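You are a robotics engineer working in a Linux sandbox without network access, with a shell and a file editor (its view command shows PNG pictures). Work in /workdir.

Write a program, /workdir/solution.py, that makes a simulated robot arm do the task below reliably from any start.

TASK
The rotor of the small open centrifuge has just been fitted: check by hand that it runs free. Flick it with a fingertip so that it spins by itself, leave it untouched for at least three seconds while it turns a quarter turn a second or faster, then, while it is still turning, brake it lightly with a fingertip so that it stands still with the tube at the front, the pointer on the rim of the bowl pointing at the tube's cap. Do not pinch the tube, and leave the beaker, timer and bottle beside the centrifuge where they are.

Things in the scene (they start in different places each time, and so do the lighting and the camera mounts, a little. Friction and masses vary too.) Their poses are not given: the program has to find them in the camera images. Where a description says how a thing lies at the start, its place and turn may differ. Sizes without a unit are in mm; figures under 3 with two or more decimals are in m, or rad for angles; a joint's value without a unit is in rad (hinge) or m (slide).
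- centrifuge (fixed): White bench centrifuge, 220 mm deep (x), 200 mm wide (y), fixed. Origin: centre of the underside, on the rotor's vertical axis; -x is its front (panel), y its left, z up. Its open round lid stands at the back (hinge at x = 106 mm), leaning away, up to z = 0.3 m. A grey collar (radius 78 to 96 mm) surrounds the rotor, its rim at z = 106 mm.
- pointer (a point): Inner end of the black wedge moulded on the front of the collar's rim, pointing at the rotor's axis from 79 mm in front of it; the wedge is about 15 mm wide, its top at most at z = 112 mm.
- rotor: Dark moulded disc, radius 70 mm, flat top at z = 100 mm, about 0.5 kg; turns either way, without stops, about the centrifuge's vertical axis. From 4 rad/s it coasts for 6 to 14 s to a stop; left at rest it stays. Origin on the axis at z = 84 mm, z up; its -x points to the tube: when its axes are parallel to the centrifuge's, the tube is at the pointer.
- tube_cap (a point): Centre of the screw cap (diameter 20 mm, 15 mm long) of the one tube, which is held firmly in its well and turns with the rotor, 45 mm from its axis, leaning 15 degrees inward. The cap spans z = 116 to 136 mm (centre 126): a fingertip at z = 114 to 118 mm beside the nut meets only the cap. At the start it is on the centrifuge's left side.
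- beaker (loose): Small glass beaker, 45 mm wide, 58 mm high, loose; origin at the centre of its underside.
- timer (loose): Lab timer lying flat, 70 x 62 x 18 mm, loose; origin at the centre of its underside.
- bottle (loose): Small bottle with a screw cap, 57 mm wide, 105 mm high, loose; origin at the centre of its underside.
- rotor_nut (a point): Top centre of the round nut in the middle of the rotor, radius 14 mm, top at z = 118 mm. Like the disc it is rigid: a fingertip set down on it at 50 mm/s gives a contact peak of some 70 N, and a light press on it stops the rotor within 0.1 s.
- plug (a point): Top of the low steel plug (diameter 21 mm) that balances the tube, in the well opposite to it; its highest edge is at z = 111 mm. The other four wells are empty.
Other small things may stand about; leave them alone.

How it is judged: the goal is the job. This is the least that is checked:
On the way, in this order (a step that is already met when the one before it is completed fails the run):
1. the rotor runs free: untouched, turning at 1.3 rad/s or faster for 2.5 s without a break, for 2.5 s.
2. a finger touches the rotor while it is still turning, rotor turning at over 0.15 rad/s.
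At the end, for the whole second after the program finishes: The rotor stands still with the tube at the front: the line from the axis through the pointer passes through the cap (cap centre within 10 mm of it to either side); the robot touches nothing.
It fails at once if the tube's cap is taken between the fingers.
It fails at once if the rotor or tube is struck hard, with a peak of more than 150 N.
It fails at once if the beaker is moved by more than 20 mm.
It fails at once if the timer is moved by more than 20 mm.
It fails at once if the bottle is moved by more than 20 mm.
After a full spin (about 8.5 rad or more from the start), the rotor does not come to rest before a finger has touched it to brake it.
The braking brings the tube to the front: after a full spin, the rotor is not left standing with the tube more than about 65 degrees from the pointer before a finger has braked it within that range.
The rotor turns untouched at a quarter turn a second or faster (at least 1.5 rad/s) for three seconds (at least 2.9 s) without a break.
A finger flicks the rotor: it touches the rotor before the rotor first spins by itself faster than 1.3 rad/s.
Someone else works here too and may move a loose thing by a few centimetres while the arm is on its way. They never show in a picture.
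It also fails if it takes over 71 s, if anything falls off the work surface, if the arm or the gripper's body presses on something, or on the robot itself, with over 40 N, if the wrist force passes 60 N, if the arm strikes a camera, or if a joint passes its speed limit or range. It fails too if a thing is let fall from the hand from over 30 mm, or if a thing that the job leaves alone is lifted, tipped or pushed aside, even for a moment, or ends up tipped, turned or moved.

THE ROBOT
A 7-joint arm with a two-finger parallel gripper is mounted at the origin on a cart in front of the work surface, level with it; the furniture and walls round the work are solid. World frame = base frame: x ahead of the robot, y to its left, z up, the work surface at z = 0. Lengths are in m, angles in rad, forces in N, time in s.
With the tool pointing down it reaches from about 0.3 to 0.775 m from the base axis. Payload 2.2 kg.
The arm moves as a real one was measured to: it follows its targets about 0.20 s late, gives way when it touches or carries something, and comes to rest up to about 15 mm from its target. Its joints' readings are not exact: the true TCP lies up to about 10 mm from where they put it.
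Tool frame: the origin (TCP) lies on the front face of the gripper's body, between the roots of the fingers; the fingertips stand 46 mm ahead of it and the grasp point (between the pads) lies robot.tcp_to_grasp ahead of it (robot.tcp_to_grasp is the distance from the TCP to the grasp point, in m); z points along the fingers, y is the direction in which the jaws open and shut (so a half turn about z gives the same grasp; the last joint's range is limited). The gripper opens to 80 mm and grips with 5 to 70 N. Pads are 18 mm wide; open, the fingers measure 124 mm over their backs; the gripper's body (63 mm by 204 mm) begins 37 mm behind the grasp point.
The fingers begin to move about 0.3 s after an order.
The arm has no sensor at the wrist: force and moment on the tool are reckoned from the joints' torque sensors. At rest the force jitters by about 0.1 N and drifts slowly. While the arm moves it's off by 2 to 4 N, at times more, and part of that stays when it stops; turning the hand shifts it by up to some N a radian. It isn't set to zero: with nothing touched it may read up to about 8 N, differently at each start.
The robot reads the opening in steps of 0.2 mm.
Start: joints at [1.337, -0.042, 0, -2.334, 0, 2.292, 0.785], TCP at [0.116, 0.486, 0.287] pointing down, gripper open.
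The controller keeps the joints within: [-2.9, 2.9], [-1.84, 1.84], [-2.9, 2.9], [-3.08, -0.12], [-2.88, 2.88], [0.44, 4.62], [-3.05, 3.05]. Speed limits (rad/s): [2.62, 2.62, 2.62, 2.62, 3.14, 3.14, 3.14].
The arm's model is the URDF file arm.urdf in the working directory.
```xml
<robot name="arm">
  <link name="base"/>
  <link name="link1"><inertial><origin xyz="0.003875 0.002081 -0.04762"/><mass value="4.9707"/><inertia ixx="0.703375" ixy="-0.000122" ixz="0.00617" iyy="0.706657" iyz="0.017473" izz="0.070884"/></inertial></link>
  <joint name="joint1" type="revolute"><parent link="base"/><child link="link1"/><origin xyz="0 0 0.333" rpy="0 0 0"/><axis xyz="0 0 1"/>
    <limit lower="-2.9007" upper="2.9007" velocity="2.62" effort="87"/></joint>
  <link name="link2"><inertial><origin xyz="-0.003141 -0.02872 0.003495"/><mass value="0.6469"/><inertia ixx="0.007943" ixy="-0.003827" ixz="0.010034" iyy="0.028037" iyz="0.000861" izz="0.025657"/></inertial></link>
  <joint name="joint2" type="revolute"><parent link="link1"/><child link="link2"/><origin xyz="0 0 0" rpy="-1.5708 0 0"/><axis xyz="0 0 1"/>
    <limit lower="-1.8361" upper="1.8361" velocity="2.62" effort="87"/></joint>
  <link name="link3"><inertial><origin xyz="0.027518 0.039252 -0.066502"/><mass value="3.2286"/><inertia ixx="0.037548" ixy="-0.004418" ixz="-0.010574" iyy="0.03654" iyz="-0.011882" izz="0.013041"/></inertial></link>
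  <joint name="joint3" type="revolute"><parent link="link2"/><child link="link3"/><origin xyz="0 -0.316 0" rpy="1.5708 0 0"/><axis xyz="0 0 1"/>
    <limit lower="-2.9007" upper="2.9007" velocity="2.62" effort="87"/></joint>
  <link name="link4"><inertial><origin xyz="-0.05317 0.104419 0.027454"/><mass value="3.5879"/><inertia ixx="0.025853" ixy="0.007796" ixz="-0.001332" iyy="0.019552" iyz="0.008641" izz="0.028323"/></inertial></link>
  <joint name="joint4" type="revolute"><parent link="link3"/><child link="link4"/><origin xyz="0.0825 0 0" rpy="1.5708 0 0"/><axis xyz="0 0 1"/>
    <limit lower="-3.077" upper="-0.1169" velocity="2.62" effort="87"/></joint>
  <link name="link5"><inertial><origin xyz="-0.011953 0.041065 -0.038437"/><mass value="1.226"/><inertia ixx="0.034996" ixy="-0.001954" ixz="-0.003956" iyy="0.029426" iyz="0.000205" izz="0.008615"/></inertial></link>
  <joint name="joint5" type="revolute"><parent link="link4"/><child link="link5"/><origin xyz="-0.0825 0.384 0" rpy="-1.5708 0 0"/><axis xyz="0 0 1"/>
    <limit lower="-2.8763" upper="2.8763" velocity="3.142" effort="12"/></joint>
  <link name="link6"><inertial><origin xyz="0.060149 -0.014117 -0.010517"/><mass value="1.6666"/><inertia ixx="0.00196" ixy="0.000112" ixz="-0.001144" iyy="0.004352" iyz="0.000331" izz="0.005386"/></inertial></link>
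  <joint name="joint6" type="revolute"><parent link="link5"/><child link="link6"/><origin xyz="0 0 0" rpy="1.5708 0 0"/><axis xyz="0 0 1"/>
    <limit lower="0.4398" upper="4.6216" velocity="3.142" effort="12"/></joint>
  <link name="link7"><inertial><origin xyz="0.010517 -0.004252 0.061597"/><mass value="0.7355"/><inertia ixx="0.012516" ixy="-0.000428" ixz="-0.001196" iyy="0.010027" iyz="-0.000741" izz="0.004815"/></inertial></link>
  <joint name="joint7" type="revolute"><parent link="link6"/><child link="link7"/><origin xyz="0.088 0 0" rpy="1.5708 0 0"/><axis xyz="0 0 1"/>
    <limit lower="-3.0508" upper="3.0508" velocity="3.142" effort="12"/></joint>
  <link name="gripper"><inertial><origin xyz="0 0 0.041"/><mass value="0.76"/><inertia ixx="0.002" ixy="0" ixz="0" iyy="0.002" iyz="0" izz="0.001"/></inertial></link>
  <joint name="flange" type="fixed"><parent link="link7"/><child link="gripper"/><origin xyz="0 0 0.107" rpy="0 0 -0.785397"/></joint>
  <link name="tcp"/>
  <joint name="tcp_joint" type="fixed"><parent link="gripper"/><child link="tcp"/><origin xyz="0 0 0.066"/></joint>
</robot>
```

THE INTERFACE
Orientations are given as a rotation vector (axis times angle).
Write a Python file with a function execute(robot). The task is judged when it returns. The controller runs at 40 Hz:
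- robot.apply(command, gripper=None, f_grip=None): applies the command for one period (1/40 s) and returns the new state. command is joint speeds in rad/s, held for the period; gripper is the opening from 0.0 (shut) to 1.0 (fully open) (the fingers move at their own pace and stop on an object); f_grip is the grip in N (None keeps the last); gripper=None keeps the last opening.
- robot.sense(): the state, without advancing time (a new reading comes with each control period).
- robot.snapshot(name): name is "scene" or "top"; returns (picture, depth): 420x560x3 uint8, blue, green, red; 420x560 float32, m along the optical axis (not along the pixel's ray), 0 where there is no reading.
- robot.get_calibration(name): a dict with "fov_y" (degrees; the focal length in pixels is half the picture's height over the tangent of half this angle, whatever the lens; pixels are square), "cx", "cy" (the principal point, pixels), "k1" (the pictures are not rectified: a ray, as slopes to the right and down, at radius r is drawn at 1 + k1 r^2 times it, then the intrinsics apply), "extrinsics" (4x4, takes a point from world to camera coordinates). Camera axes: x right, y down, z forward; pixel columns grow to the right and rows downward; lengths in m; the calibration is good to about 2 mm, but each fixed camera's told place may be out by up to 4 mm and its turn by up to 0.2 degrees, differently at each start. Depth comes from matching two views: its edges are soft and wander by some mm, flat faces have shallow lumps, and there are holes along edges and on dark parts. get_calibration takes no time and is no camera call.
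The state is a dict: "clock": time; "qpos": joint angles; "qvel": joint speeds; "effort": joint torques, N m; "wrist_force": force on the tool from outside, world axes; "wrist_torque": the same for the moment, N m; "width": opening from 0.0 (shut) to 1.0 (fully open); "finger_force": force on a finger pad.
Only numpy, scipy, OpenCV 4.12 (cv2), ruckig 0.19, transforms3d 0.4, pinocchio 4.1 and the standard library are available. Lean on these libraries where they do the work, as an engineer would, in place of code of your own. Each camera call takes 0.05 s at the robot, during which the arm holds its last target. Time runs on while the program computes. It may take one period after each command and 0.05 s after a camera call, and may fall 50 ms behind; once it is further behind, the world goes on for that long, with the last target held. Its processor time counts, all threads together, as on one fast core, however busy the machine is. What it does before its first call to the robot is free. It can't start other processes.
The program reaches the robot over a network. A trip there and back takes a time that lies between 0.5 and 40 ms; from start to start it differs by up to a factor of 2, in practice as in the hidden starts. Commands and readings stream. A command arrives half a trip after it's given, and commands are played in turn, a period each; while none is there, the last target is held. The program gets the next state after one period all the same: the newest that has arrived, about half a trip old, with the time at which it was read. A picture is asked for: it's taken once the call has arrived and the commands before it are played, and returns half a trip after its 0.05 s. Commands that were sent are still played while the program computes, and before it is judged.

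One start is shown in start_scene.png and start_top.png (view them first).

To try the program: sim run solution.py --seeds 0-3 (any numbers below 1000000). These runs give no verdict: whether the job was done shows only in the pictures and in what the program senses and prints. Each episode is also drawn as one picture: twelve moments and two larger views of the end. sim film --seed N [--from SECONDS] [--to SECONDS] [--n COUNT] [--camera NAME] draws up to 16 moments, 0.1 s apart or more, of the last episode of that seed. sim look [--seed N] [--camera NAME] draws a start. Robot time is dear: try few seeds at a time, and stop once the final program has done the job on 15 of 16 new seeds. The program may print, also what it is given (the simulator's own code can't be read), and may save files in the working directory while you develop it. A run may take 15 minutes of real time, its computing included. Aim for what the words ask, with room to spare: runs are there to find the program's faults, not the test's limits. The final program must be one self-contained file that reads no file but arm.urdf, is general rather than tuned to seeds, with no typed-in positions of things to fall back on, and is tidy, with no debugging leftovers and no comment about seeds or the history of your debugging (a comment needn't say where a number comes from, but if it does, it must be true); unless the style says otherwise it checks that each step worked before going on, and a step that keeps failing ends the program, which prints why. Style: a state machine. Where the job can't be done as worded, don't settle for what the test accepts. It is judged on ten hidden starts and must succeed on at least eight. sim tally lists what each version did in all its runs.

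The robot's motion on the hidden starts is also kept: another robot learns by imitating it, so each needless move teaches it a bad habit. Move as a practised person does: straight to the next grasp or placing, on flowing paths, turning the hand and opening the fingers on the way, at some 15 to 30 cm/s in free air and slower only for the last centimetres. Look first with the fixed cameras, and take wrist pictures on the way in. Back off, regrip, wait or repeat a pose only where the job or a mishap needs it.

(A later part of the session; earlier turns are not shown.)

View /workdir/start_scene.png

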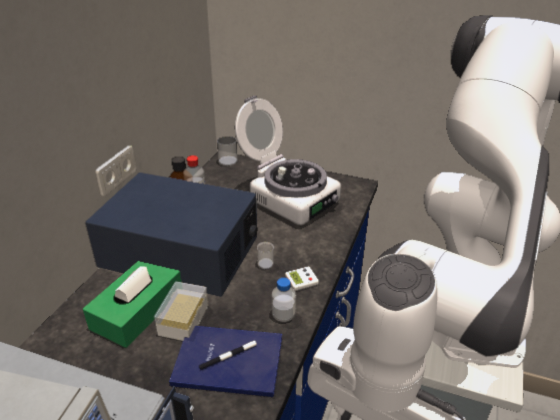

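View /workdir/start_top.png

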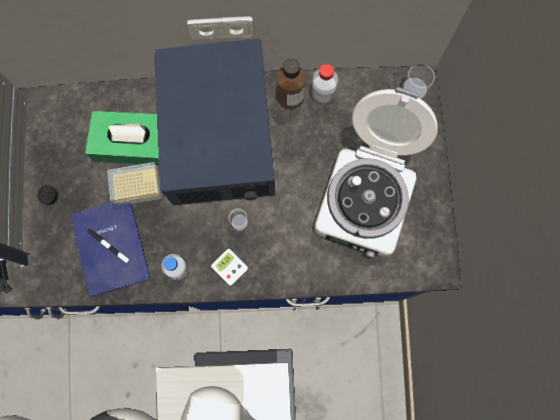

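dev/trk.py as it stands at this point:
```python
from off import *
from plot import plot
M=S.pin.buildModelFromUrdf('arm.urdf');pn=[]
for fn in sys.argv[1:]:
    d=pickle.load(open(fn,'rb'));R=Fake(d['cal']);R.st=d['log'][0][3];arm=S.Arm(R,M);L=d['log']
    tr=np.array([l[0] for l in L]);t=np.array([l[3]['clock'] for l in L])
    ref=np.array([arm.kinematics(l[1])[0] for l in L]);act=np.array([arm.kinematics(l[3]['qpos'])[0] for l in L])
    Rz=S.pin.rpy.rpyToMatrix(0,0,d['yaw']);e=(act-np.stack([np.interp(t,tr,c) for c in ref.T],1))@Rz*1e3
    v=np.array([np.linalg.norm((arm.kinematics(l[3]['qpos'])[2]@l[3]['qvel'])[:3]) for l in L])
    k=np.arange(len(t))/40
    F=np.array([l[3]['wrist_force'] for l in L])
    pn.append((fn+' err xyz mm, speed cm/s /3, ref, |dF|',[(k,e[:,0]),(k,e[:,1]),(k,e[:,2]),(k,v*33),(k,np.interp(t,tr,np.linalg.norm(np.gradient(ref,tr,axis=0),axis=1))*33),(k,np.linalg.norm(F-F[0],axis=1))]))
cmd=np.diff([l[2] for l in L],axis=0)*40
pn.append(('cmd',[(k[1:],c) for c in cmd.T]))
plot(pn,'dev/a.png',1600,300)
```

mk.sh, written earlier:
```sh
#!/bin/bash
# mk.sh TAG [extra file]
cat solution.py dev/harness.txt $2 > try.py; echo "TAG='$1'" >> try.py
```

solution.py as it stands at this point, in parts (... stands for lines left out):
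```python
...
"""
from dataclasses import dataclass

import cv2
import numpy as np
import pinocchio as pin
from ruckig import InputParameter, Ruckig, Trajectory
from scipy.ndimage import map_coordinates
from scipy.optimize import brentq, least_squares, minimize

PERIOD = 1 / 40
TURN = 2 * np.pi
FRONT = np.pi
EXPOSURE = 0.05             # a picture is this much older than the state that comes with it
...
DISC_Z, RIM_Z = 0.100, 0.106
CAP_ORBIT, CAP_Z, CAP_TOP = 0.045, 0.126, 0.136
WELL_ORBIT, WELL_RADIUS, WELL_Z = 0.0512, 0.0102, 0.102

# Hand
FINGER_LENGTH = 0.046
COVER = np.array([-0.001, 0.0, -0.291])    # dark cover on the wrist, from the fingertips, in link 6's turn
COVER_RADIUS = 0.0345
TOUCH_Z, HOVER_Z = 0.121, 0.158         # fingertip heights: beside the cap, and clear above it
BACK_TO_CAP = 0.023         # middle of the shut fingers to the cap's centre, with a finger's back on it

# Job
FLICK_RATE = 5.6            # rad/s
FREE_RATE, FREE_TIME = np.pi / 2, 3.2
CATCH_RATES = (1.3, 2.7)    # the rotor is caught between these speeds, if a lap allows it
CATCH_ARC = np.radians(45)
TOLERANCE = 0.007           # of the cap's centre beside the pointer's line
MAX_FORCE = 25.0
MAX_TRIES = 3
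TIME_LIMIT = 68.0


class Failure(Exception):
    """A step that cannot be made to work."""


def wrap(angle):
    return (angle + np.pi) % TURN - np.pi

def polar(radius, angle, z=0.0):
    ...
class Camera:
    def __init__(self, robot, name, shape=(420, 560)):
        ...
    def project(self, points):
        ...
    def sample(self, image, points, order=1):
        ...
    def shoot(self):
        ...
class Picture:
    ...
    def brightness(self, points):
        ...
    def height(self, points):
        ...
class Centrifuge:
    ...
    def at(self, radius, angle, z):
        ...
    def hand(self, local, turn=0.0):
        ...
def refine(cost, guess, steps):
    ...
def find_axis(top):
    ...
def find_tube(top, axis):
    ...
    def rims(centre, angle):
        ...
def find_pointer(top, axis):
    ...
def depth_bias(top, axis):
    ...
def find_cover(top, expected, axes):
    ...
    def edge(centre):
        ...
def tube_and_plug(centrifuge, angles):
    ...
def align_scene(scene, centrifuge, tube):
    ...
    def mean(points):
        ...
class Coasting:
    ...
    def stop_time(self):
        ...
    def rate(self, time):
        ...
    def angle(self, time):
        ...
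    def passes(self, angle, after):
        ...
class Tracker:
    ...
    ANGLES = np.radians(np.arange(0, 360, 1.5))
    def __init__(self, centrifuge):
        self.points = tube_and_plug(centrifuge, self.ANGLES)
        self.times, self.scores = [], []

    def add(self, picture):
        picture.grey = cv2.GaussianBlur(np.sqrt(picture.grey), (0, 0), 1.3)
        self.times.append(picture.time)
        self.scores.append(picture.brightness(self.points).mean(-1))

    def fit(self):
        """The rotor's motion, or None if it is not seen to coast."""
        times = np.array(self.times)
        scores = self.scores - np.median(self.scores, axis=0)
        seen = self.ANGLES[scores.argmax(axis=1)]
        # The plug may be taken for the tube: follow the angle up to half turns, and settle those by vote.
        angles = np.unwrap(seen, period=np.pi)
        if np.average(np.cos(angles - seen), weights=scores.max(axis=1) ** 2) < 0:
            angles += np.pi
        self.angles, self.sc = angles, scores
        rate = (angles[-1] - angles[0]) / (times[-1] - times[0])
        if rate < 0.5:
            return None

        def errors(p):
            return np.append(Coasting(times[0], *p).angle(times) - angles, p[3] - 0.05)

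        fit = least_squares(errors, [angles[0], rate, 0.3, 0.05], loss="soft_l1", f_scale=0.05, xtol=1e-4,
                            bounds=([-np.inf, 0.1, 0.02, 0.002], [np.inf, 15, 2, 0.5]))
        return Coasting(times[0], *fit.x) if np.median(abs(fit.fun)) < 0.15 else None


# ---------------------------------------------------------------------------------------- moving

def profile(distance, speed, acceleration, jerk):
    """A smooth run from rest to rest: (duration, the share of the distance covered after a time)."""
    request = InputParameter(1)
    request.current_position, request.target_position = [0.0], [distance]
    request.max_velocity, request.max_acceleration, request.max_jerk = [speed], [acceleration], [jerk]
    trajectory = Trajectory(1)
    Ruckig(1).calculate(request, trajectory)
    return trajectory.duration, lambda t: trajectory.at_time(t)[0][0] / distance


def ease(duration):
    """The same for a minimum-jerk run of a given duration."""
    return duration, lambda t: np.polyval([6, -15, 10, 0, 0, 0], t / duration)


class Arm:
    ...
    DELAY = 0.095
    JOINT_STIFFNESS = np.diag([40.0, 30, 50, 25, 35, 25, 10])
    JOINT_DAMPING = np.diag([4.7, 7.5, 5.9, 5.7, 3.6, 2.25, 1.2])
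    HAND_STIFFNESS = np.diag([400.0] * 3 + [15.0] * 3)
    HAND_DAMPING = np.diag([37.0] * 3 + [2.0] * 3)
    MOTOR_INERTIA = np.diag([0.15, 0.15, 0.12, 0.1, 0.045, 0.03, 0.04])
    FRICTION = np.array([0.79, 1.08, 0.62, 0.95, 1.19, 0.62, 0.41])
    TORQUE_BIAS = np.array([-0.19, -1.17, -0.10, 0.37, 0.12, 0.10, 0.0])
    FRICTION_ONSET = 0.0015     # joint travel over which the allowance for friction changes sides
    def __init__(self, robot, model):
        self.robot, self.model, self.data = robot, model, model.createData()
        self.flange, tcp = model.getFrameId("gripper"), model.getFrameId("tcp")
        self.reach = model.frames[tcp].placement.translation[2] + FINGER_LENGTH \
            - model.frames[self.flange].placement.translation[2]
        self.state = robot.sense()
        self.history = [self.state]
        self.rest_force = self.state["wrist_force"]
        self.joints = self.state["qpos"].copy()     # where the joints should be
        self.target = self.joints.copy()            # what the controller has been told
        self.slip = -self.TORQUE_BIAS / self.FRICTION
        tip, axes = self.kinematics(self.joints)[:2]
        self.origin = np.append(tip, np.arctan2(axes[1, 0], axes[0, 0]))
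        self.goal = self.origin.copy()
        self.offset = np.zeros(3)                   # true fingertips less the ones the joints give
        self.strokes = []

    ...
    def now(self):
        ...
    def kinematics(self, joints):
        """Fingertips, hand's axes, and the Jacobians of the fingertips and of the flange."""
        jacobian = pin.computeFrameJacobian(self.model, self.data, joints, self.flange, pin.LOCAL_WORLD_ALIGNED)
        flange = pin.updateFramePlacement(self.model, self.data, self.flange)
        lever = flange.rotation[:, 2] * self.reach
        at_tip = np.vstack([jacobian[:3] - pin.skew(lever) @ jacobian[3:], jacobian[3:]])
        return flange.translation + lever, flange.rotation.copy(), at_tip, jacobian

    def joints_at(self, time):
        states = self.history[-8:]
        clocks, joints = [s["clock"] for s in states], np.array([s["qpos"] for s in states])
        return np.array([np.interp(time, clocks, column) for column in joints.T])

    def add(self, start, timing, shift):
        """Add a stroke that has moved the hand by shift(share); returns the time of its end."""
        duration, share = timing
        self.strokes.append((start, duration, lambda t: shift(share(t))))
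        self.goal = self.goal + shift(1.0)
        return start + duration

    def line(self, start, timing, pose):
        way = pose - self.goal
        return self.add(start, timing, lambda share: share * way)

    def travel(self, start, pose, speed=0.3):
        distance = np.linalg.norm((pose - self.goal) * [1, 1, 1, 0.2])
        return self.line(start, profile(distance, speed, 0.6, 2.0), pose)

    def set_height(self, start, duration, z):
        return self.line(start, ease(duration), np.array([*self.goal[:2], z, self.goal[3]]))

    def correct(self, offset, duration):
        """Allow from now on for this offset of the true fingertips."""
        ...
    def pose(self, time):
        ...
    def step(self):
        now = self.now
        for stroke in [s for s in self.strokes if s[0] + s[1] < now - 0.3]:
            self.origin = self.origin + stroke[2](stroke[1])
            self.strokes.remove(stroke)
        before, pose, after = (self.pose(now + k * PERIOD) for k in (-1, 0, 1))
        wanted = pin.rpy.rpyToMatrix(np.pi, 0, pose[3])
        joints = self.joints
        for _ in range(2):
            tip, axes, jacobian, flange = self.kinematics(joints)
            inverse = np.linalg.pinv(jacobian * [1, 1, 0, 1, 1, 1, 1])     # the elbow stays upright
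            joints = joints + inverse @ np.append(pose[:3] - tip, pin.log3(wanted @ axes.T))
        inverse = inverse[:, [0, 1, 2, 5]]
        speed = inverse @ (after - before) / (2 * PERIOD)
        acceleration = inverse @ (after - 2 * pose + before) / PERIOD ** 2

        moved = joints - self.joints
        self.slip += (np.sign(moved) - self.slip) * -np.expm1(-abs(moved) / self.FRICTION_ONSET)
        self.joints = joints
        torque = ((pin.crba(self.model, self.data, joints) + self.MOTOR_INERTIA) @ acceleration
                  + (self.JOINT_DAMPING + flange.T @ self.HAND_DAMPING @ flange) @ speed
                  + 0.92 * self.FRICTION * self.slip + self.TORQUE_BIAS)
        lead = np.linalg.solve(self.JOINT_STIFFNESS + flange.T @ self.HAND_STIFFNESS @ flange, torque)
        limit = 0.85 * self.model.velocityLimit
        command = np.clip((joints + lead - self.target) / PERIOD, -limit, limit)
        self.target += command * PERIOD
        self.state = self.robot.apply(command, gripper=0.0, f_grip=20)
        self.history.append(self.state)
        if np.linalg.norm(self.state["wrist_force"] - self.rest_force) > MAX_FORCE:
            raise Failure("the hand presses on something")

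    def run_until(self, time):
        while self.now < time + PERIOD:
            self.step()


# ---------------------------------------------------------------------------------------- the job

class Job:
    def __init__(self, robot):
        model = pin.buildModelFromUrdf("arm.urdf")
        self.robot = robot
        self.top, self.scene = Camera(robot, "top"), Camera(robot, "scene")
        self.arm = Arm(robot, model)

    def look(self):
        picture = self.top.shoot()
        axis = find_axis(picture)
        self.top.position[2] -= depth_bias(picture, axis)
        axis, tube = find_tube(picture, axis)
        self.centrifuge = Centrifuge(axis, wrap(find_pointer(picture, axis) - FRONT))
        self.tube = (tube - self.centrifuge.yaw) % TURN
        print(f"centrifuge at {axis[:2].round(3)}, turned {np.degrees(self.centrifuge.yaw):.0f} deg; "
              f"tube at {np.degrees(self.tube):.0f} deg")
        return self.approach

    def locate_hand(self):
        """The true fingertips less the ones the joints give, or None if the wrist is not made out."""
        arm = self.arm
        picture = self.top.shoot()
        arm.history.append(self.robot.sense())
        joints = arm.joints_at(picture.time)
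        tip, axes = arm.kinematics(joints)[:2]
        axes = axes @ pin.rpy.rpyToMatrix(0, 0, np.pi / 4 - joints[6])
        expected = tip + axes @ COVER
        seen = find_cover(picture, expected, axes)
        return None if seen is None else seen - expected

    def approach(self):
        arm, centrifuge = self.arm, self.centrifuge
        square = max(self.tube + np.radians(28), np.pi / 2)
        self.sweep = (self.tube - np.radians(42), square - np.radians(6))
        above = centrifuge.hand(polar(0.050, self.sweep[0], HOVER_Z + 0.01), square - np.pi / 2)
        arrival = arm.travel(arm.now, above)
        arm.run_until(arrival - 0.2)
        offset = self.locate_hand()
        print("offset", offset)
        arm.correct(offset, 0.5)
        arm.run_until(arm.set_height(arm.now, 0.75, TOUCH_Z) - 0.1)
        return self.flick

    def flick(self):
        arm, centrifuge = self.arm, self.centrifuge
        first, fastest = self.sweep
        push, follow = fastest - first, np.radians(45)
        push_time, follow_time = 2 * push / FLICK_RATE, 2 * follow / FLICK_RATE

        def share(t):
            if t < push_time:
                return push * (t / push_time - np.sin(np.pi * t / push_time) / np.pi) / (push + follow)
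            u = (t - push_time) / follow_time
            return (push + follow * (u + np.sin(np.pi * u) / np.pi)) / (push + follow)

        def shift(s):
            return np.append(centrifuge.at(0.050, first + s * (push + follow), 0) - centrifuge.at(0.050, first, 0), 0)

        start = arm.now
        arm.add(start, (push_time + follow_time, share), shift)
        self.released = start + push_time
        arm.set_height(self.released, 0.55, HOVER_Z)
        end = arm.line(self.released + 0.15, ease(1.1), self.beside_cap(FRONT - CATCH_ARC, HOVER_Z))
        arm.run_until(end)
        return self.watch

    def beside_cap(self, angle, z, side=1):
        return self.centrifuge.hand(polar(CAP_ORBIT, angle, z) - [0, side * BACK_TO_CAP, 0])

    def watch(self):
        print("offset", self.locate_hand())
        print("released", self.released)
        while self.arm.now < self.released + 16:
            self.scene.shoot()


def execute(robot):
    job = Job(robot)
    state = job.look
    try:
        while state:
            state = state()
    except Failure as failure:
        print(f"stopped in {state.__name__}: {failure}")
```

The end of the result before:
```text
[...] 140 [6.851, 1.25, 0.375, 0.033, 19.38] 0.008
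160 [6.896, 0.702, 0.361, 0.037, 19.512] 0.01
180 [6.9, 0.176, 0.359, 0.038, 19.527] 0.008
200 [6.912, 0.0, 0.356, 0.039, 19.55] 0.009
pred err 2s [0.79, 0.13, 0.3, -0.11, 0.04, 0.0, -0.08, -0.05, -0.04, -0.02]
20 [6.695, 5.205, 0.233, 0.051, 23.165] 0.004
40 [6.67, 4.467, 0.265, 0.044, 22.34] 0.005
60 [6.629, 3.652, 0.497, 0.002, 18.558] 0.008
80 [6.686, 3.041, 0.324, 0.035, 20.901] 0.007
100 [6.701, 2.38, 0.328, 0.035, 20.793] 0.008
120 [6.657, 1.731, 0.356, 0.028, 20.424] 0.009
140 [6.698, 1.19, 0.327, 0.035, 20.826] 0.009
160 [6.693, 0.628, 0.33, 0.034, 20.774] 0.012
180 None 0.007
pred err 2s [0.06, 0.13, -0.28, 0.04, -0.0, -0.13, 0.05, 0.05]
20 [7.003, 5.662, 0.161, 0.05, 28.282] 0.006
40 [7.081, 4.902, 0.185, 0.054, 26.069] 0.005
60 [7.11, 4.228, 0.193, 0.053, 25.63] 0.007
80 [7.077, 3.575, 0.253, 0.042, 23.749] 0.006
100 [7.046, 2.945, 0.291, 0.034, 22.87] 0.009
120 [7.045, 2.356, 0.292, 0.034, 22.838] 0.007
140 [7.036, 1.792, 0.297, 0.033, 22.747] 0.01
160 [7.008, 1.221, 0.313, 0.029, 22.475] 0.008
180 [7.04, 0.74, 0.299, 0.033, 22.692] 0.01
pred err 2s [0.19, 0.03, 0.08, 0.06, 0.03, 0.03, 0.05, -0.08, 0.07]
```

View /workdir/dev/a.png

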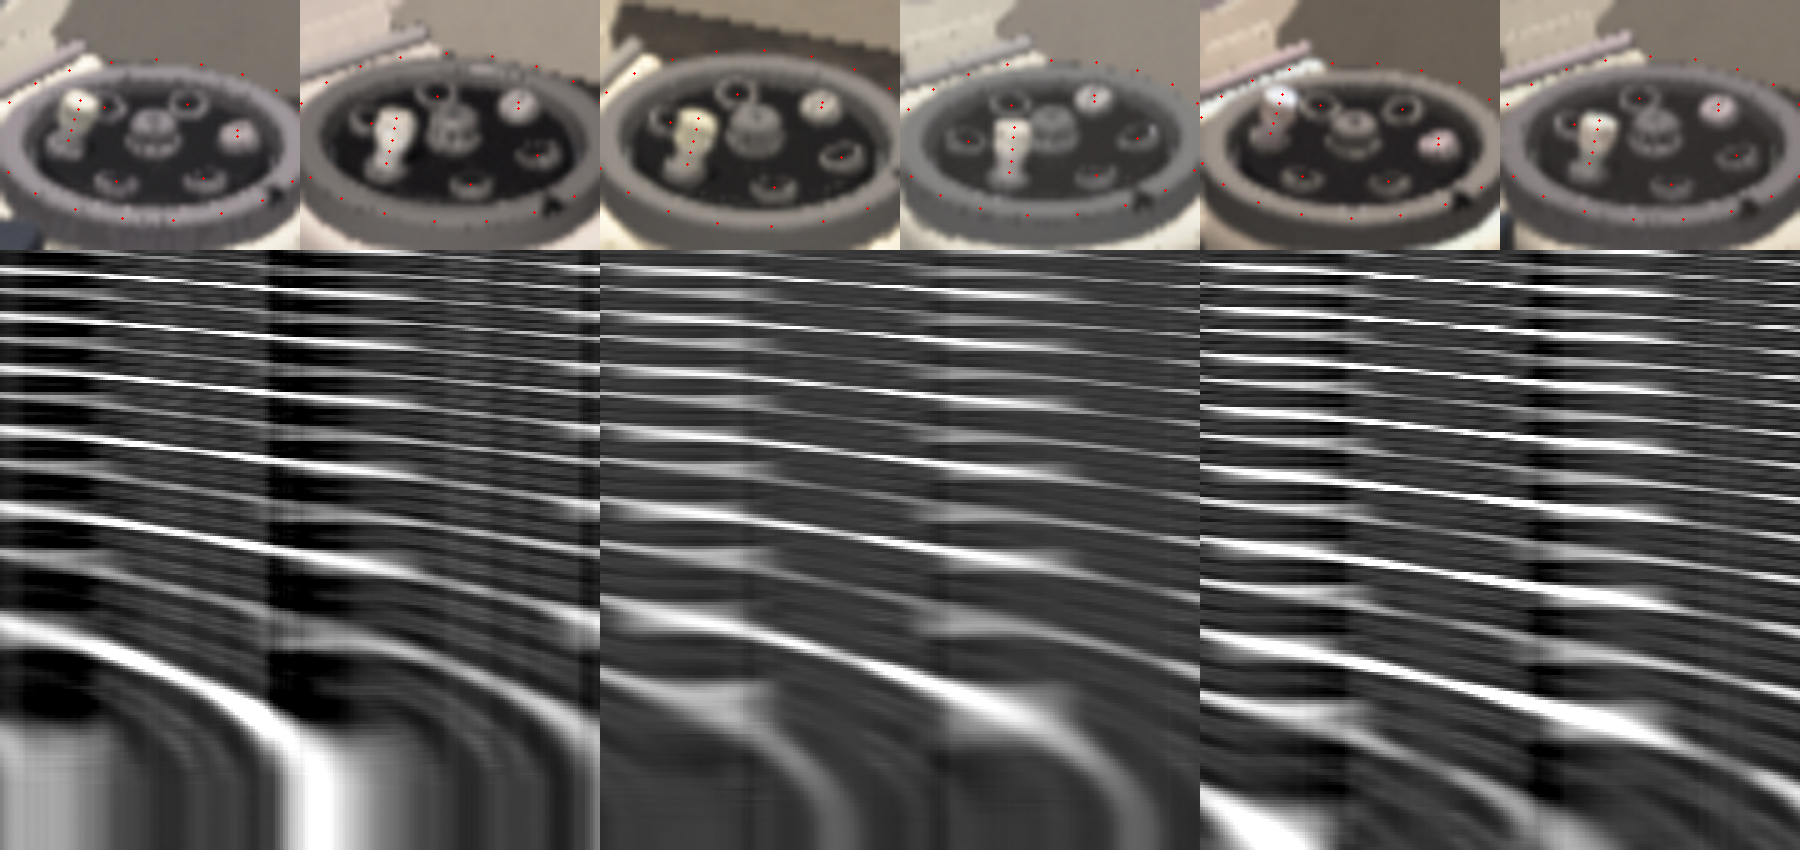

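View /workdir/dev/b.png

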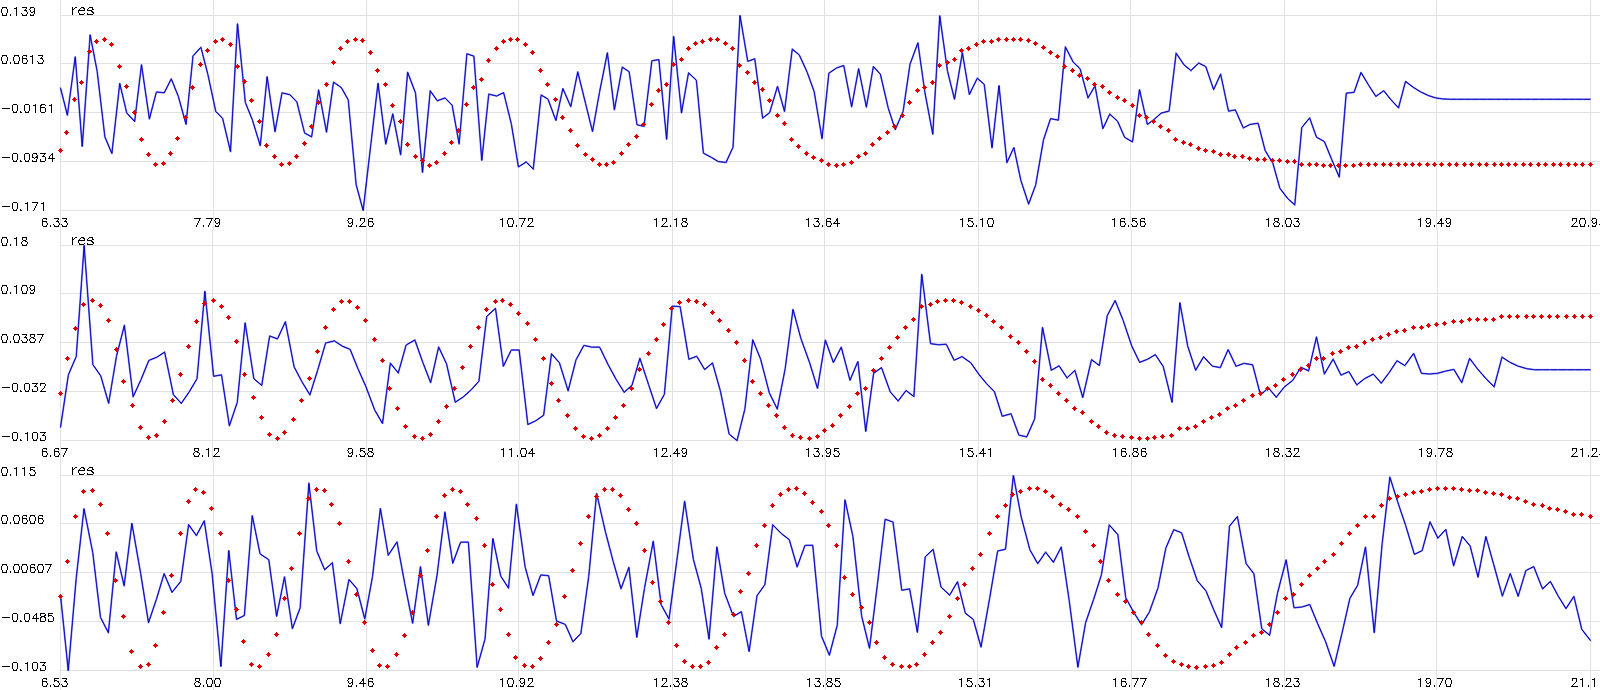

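```bash
cd /workdir; python - <<'E'
s=open('solution.py').read()
a=s.index('    def fit(self):');b=s.index('# ---------------------------------------------------------------------------------------- moving')
s=s[:a]+'''    def first_guess(self, seen):
        """The rate at which the doubled angles line up best."""
        spans = np.array(self.times) - self.times[0]
        rates = np.arange(0.1, 12, 0.05)
        phasors = np.exp(2j * (seen - rates[:, None] * spans + 0.25 * spans ** 2)).mean(axis=1)
        best = abs(phasors).argmax()
        return Coasting(self.times[0], np.angle(phasors[best]) / 2, rates[best], 0.4, 0.04)

    def fit(self):
        """The rotor's motion, or None if it is not seen to coast."""
        times = np.array(self.times)
        scores = self.scores - np.median(self.scores, axis=0)
        seen, strength = self.ANGLES[scores.argmax(axis=1)], scores.max(axis=1)
        if np.median(strength) < 0.3:
            return None
        # The plug may be taken for the tube: fit the angle up to half turns, and settle those by vote.
        guess = self.spin or self.first_guess(seen)
        angles = guess.angle(times) + wrap(2 * (seen - guess.angle(times))) / 2
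        if np.average(np.cos(angles - seen), weights=strength ** 2) < 0:
            angles += np.pi

        def errors(p):
            spin = Coasting(times[0], *p)
            return np.append(spin.angle(times) - angles, 10 * (spin.viscous - 0.1 * spin.dry))

        fit = least_squares(errors, [angles[0], guess.start_rate, guess.dry, guess.viscous], loss="soft_l1",
                            f_scale=0.05, xtol=1e-4, bounds=([-np.inf, 0, 0.15, 0.002], [np.inf, 15, 2, 0.5]))
        self.spin = Coasting(times[0], *fit.x) if np.median(abs(fit.fun)) < 0.15 else None
        return self.spin


'''+s[b:]
s=s.replace("        self.times, self.scores = [], []\n","        self.times, self.scores = [], []\n        self.spin = None\n")
s=s.replace('''        picture.grey = cv2.GaussianBlur(np.sqrt(picture.grey), (0, 0), 1.3)
        self.times.append(picture.time)
        self.scores.append(picture.brightness(self.points).mean(-1))
''','''        smooth = cv2.GaussianBlur(np.sqrt(picture.grey), (0, 0), 1.3)
        self.times.append(picture.time)
        self.scores.append(picture.camera.sample(smooth, self.points).mean(-1))
''')
s=s.replace('''        self.history = [self.state]
        self.rest_force = self.state["wrist_force"]
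        self.joints = self.state["qpos"].copy() ''','''        self.rest_force = self.state["wrist_force"]
        self.joints = self.state["qpos"].copy() ''')
a=s.index('    def joints_at');b=s.index('    def add(self, start')
s=s[:a]+'''    def joints_at(self, time):
        """The joints' readings at a time since the last command."""
        states = self.state, self.robot.sense()
        return CubicHermiteSpline(*([s[key] for s in states] for key in ("clock", "qpos", "qvel")))(time)

'''+s[b:]
s=s.replace("        self.history.append(self.state)\n","").replace("from scipy.ndimage","from scipy.interpolate import CubicHermiteSpline\nfrom scipy.ndimage")
s=s.replace('''def ease(duration):''','''def swing(push, follow, peak):
    """The same for a run that gathers speed over the distance push and loses it over follow."""
    push_time, follow_time = 2 * push / peak, 2 * follow / peak

    def share(t):
        u, v = min(t / push_time, 1), max((t - push_time) / follow_time, 0)
        return (push * (u - np.sin(np.pi * u) / np.pi) + follow * (v + np.sin(np.pi * v) / np.pi)) / (push + follow)

    return push_time + follow_time, share


def ease(duration):''')
s=s.replace('''    def travel(self, start, pose, speed=0.3):
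        distance = np.linalg.norm((pose - self.goal) * [1, 1, 1, 0.2])
        return self.line(start, profile(distance, speed, 0.6, 2.0), pose)
''','''    def curve(self, start, timing, path, first, last):
        """A stroke shaped like the poses path(first) to path(last)."""
        return self.add(start, timing, lambda share: path(first + share * (last - first)) - path(first))

    def travel(self, start, pose):
        distance = np.linalg.norm((pose - self.goal) * [1, 1, 1, 0.2])
        return self.line(start, profile(distance, TRAVEL_SPEED, 0.6, 2.0), pose)
''')
a=s.index('# Job\n');b=s.index('class Failure')
s=s[:a]+'''# Job
TRAVEL_SPEED = 0.29
FLICK_RADIUS = 0.050        # a little outside the cap's circle, so that one finger does the pushing
FLICK_RATE = 5.1            # rad/s of the fingers round the axis; the rotor leaves a fifth faster
FREE_RATE, FREE_TIME = np.pi / 2, 3.3
SLOWEST_CATCH, FASTEST_CATCH = 1.3, 2.9     # rad/s; a faster rotor is given another lap if it has one left
CATCH_ARC = np.radians(45)  # the fingers' run; the cap meets them halfway
DESCENT_TIME = 0.7
TOLERANCE = 0.007           # of the cap's centre beside the pointer's line
MAX_FORCE = 25.0
MAX_TRIES = 3
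LAST_FLICK, LAST_NUDGE = 46.0, 60.0         # later ones would not end in time


'''+s[b:]
a=s.index('class Job:')
s=s[:a]+'''class Job:
    """Each state is a method that returns the next one, or None when the job is done."""

    def __init__(self, robot):
        model = pin.buildModelFromUrdf("arm.urdf")
        self.top, self.scene = Camera(robot, "top"), Camera(robot, "scene")
        self.arm = Arm(robot, model)
        self.centrifuge = None
        self.tube = None            # the tube's angle when last seen at rest
        self.released = None        # when the flick let go of the cap
        self.spin = self.meeting = None
        self.braked_free_run = False
        self.flicks = self.nudges = 0

    def look(self):
        for tries_left in reversed(range(MAX_TRIES)):
            try:
                picture = self.top.shoot()
                axis = find_axis(picture)
                self.top.position[2] -= depth_bias(picture, axis)
                axis, tube = find_tube(picture, axis)
                self.centrifuge = Centrifuge(axis, wrap(find_pointer(picture, axis) - FRONT))
                break
            except Failure:
                if not tries_left:
                    raise
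        self.tube = (tube - self.centrifuge.yaw) % TURN
        align_scene(self.scene.shoot(), self.centrifuge, self.tube)
        print(f"centrifuge at {axis[:2].round(3)}, turned {np.degrees(self.centrifuge.yaw):.0f} deg; "
              f"tube at {np.degrees(self.tube):.0f} deg")
        return self.approach

    def approach(self):
        if self.flicks == MAX_TRIES or self.arm.now > LAST_FLICK:
            raise Failure(f"no free run braked at the front after {self.flicks} flicks")
        first, _, turn = self.plan_flick()
        self.reach_down(self.centrifuge.hand(polar(FLICK_RADIUS, first, TOUCH_Z), turn))
        return self.flick

    def flick(self):
        arm = self.arm
        first, fastest, _ = self.plan_flick()
        follow, rate = np.radians(45), FLICK_RATE * 1.1 ** self.flicks
        end = arm.curve(arm.now, swing(fastest - first, follow, rate),
                        lambda angle: self.centrifuge.hand(polar(FLICK_RADIUS, angle)), first, fastest + follow)
        self.released = end - 2 * follow / rate
        self.flicks += 1
        arm.set_height(self.released, 0.55, HOVER_Z)
        arm.run_until(arm.line(self.released + 0.15, ease(1.0), self.beside_cap(FRONT - CATCH_ARC, HOVER_Z)))
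        return self.watch

    def watch(self):
        arm, tracker = self.arm, Tracker(self.centrifuge)
        self.hand_offset = self.locate_hand()
        while arm.now < self.released + 30:
            tracker.add(self.scene.shoot())
            if tracker.times[-1] - tracker.times[0] < 1.0:
                continue
            self.spin = spin = tracker.fit()
            passes = spin.passes(FRONT - CATCH_ARC / 2, arm.now + DESCENT_TIME) if spin else []
            passes = [t for t in passes if spin.rate(t) > SLOWEST_CATCH] or passes[:1]
            if not passes:
                if arm.now < self.released + FREE_TIME:
                    continue
                break
            due = (t for t in passes if t > self.released + FREE_TIME and spin.rate(t) < FASTEST_CATCH)
            self.meeting = next(due, passes[-1])
            if self.meeting - self.catch_time() / 2 < arm.now + DESCENT_TIME:
                return self.brake
        print("the rotor is not seen to come round to the front")
        self.braked_free_run = False
        return self.check

    def brake(self):
        arm, spin = self.arm, self.spin
        free_until = self.released + FREE_TIME
        self.braked_free_run = self.meeting > free_until and spin.rate(free_until) > FREE_RATE
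        print(f"flicked to {spin.rate(self.released):.1f} rad/s; braking after "
              f"{self.meeting - self.released:.1f} s at {spin.rate(self.meeting):.1f} rad/s")
        if self.hand_offset is not None:
            arm.correct(self.hand_offset, DESCENT_TIME)
        arm.set_height(arm.now, DESCENT_TIME, TOUCH_Z)
        duration = self.catch_time()
        end = arm.curve(max(self.meeting - duration / 2, arm.now), ease(duration), self.beside_cap,
                        FRONT - CATCH_ARC, FRONT)
        self.lift_off(end + 0.15, side=1)
        return self.check

    def check(self):
        arm, centrifuge = self.arm, self.centrifuge
        arm.run_until(arm.travel(arm.now, np.append(centrifuge.axis + ASIDE, centrifuge.yaw)))
        self.tube = self.tube_at_rest()
        error = wrap(self.tube - FRONT)
        print(f"the tube stands {np.degrees(error):.1f} deg past the pointer")
        if not self.braked_free_run or abs(error) > np.radians(60):
            return self.approach
        return self.nudge if abs(CAP_ORBIT * np.sin(error)) > TOLERANCE else None

    def nudge(self):
        arm = self.arm
        if self.nudges == MAX_TRIES or arm.now > LAST_NUDGE:
            raise Failure(f"the tube still stands off the pointer after {self.nudges} nudges")
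        self.nudges += 1
        side = np.sign(self.tube - FRONT)
        first = self.tube + side * 0.22
        self.reach_down(self.beside_cap(first, TOUCH_Z, side))
        # Slowing down more gently than the rotor's own friction does keeps the cap on the finger.
        end = arm.curve(arm.now, ease(np.sqrt(20 * abs(first - FRONT))), self.beside_cap, first, FRONT)
        self.lift_off(end, side)
        return self.check

    def plan_flick(self):
        """Where the fingers start and where they are fastest, and the hand's turn.

        The cap leaves the flat side of the fingers squarely. With the tube at the back or on the right
        it is swept on to the left, since a hand turned there would reach the lid.
        """
        tube = self.tube if self.tube < np.radians(200) else self.tube - TURN
        square = max(tube + np.radians(28), np.pi / 2)
        return tube - np.radians(42), square - np.radians(6), wrap(2 * square - np.pi) / 2

    def catch_time(self):
        """The duration of a run whose top speed is a little under the cap's."""
        return 1.875 * CATCH_ARC / (0.88 * max(self.spin.rate(self.meeting), 0.8))

    def beside_cap(self, angle, z=TOUCH_Z, side=1):
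        """The hand's pose with a finger's back on the cap at this angle: side 1 is right of it, -1 left."""
        return self.centrifuge.hand(polar(CAP_ORBIT, angle, z) - [0, side * BACK_TO_CAP, 0])

    def locate_hand(self):
        """The true fingertips less the ones the joints give, or None if the wrist is not made out."""
        picture = self.top.shoot()
        joints = self.arm.joints_at(picture.time)
        tip, axes = self.arm.kinematics(joints)[:2]
        axes = axes @ pin.rpy.rpyToMatrix(0, 0, np.pi / 4 - joints[6])
        expected = tip + axes @ COVER
        seen = find_cover(picture, expected, axes)
        return None if seen is None else seen - expected

    def reach_down(self, pose):
        """Come in above the pose, locate the hand on the way, and go down until nearly there."""
        arm = self.arm
        arm.run_until(arm.travel(arm.now, np.array([*pose[:2], HOVER_Z + 0.01, pose[3]])) - 0.3)
        for _ in range(MAX_TRIES):
            offset = self.locate_hand()
            if offset is not None:
                arm.correct(offset, 0.45)
                arm.run_until(arm.set_height(arm.now, 0.75, pose[2]) - 0.2)
                return
            arm.run_until(arm.now + 0.2)
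        raise Failure("cannot make out the wrist in the top picture")

    def lift_off(self, start, side):
        """Draw the fingers off the cap and up, until they are above it."""
        arm = self.arm
        arm.line(start, ease(0.35), self.beside_cap(FRONT + side * 0.07, TOUCH_Z, side))
        arm.run_until(arm.set_height(start + 0.05, 0.7, ASIDE[2]) - 0.4)

    def tube_at_rest(self):
        """The tube's angle, once two top pictures agree on it."""
        previous, deadline = None, self.arm.now + 15
        while self.arm.now < deadline:
            try:
                angle = find_tube(self.top.shoot(), self.centrifuge.axis)[1]
            except Failure:
                angle = None
            if None not in (angle, previous) and abs(wrap(angle - previous)) < 0.015:
                return (angle - self.centrifuge.yaw) % TURN
            previous = angle
            self.arm.run_until(self.arm.now + 0.15)
        raise Failure("the rotor is not seen to stand still")


def execute(robot):
    state = Job(robot).look
    try:
        while state:
            state = state()
        print("done: the rotor ran free and stands with the tube at the pointer")
    except Failure as failure:
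        print(f"stopped in {state.__name__}: {failure}")
'''
s=s.replace("BACK_TO_CAP = ","ASIDE = np.array([-0.08, 0.19, 0.19])  # from the rotor's axis: the hand there leaves the top view free\nBACK_TO_CAP = ")
s=s.replace("        self.spin = self.meeting = None\n","        self.spin = self.meeting = self.hand_offset = None\n")
open('solution.py','w').write(s)
E
dev/mk.sh b; sim run try.py --seeds 3-5
```

```text
seed 3: ran (36.8 s, 0.18 s of it while the program computed)
  peaks (forces smoothed over 0.04 s; joint_speed as a share of its limit): {'wrist_N': 2.21, 'joint_speed': 0.45}
  printed:
    centrifuge at [ 0.573 -0.34 ], turned -19 deg; tube at 46 deg
    flicked to 6.7 rad/s; braking after 10.6 s at 2.0 rad/s
    the tube stands -59.1 deg past the pointer
    the tube stands 22.3 deg past the pointer
    the tube stands -8.4 deg past the pointer
    done: the rotor ran free and stands with the tube at the pointer
    file b_39901 end 35.42
seed 4: ran (20.12 s, 0.17 s of it while the program computed)
  peaks (forces smoothed over 0.04 s; joint_speed as a share of its limit): {'wrist_N': 2.65, 'joint_speed': 0.39}
  printed:
    centrifuge at [ 0.54 -0.33], turned -35 deg; tube at 96 deg
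    flicked to 6.2 rad/s; braking after 10.8 s at 2.1 rad/s
    the tube stands -2.1 deg past the pointer
    done: the rotor ran free and stands with the tube at the pointer
    file b_48521 end 18.76
seed 5: ran (26.91 s, 0.23 s of it while the program computed)
  peaks (forces smoothed over 0.04 s; joint_speed as a share of its limit): {'wrist_N': 2.23, 'joint_speed': 0.44}
  printed:
    centrifuge at [ 0.545 -0.354], turned -29 deg; tube at 42 deg
    flicked to 6.6 rad/s; braking after 8.9 s at 2.3 rad/s
    the tube stands -40.8 deg past the pointer
    the tube stands -2.2 deg past the pointer
    done: the rotor ran free and stands with the tube at the pointer
    file b_70456 end 25.48
seed 3 drawn, picture: /workdir/pics/film_15_3.png
seed 4 drawn, picture: /workdir/pics/film_15_4.png
seed 5 drawn, picture: /workdir/pics/film_15_5.png
3 run
```

```bash
cd /workdir; python -c "
import pickle,glob
for f in glob.glob('dev/runs/b_*'): print(f,pickle.load(open(f,'rb'))['misc'])"; sim film --seed 5 --from 14.4 --to 16.8 --n 16; python dev/trk.py dev/runs/b_*
```

View /workdir/dev/a.png

```text
dev/runs/b_70456.pkl {'tube': np.float64(3.1034374104419515), 'released': np.float64(5.744084321081608), 'meeting': 14.677096269741387, 'flicks': 1, 'nudges': 1}
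dev/runs/b_39901.pkl {'tube': np.float64(2.994450468199003), 'released': np.float64(5.667400261720267), 'meeting': 16.239637479898235, 'flicks': 1, 'nudges': 2}
dev/runs/b_48521.pkl {'tube': np.float64(3.1050131522338775), 'released': np.float64(5.333043420108381), 'meeting': 16.153132997105015, 'flicks': 1, 'nudges': 0}
picture: /workdir/pics/part_0_5.png
```

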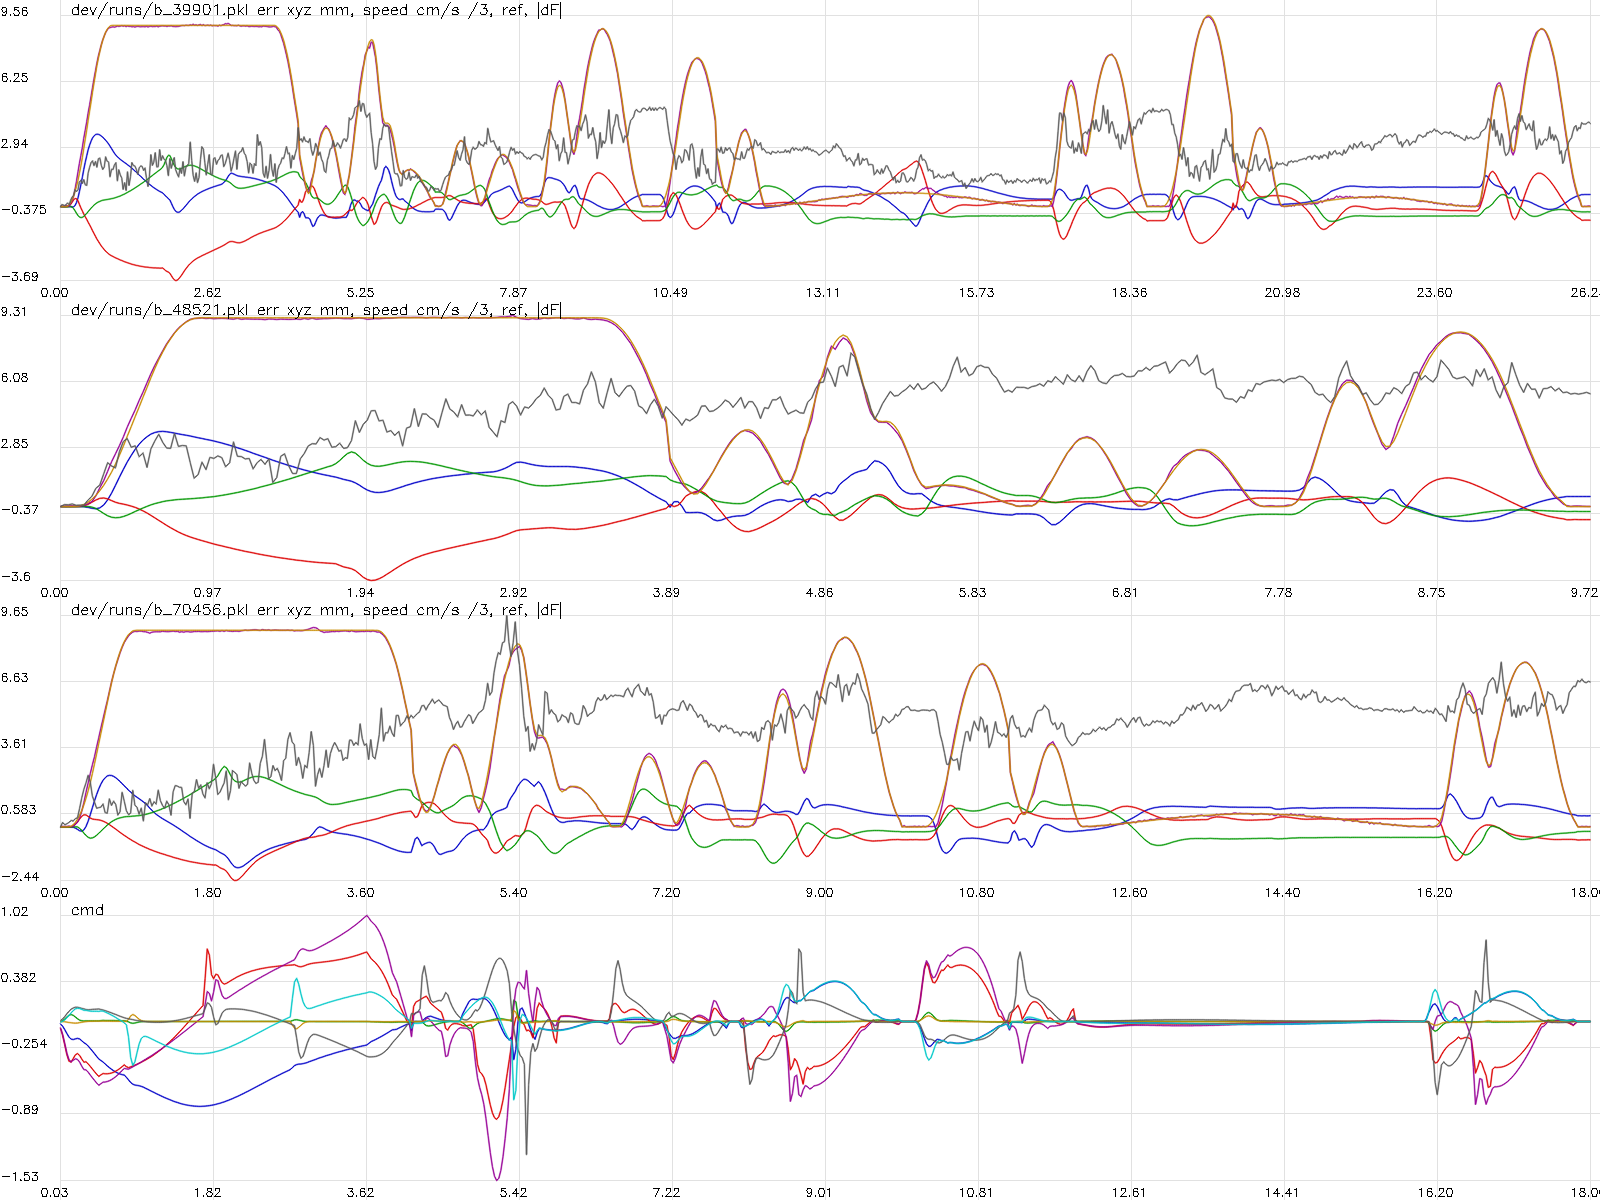

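View /workdir/pics/part_0_5.png

```bash
cd /workdir; sim film --seed 5 --from 14.2 --to 15.7 --n 16 --camera scene;  sim film --seed 5 --from 14.2 --to 15.7 --n 16 --camera x
```

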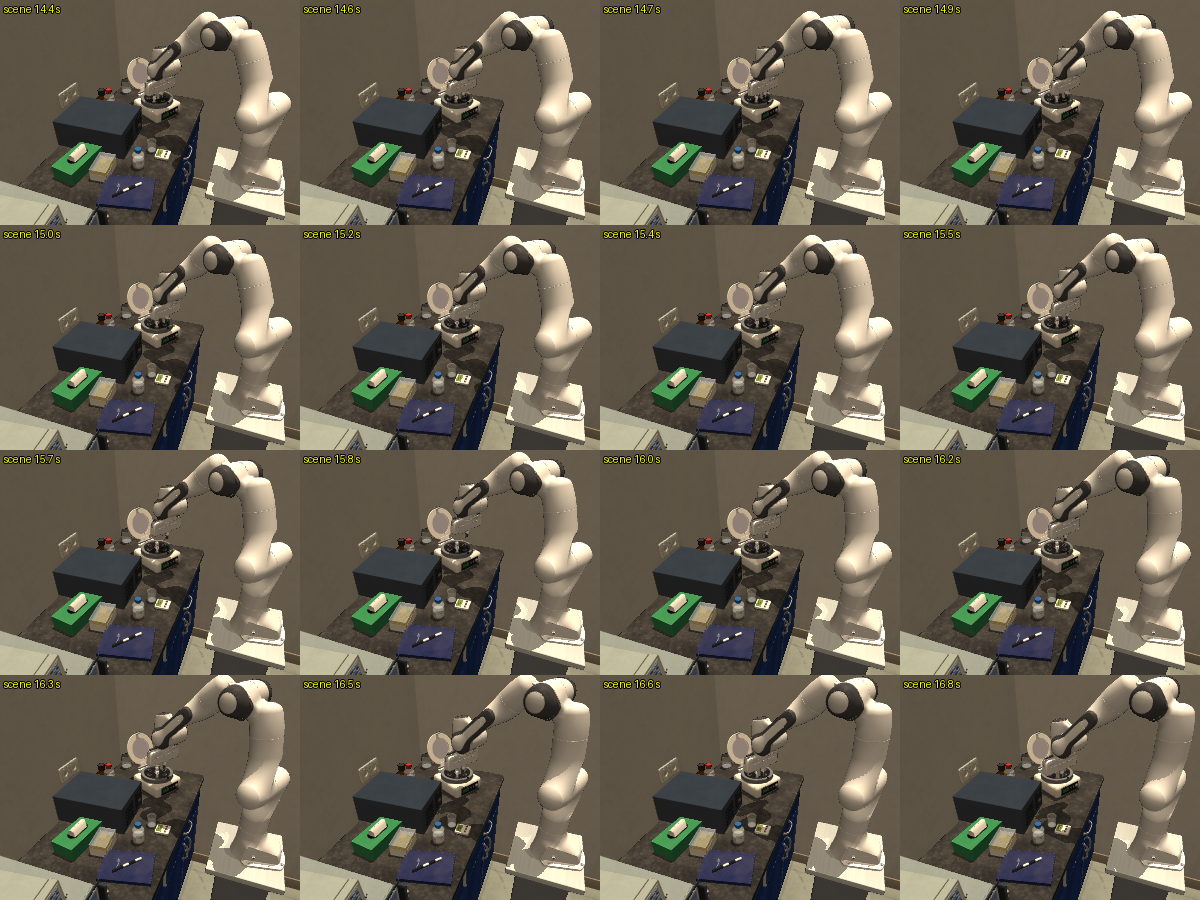

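```text
picture: /workdir/pics/part_1_5.png
refused: cameras: scene, top
```

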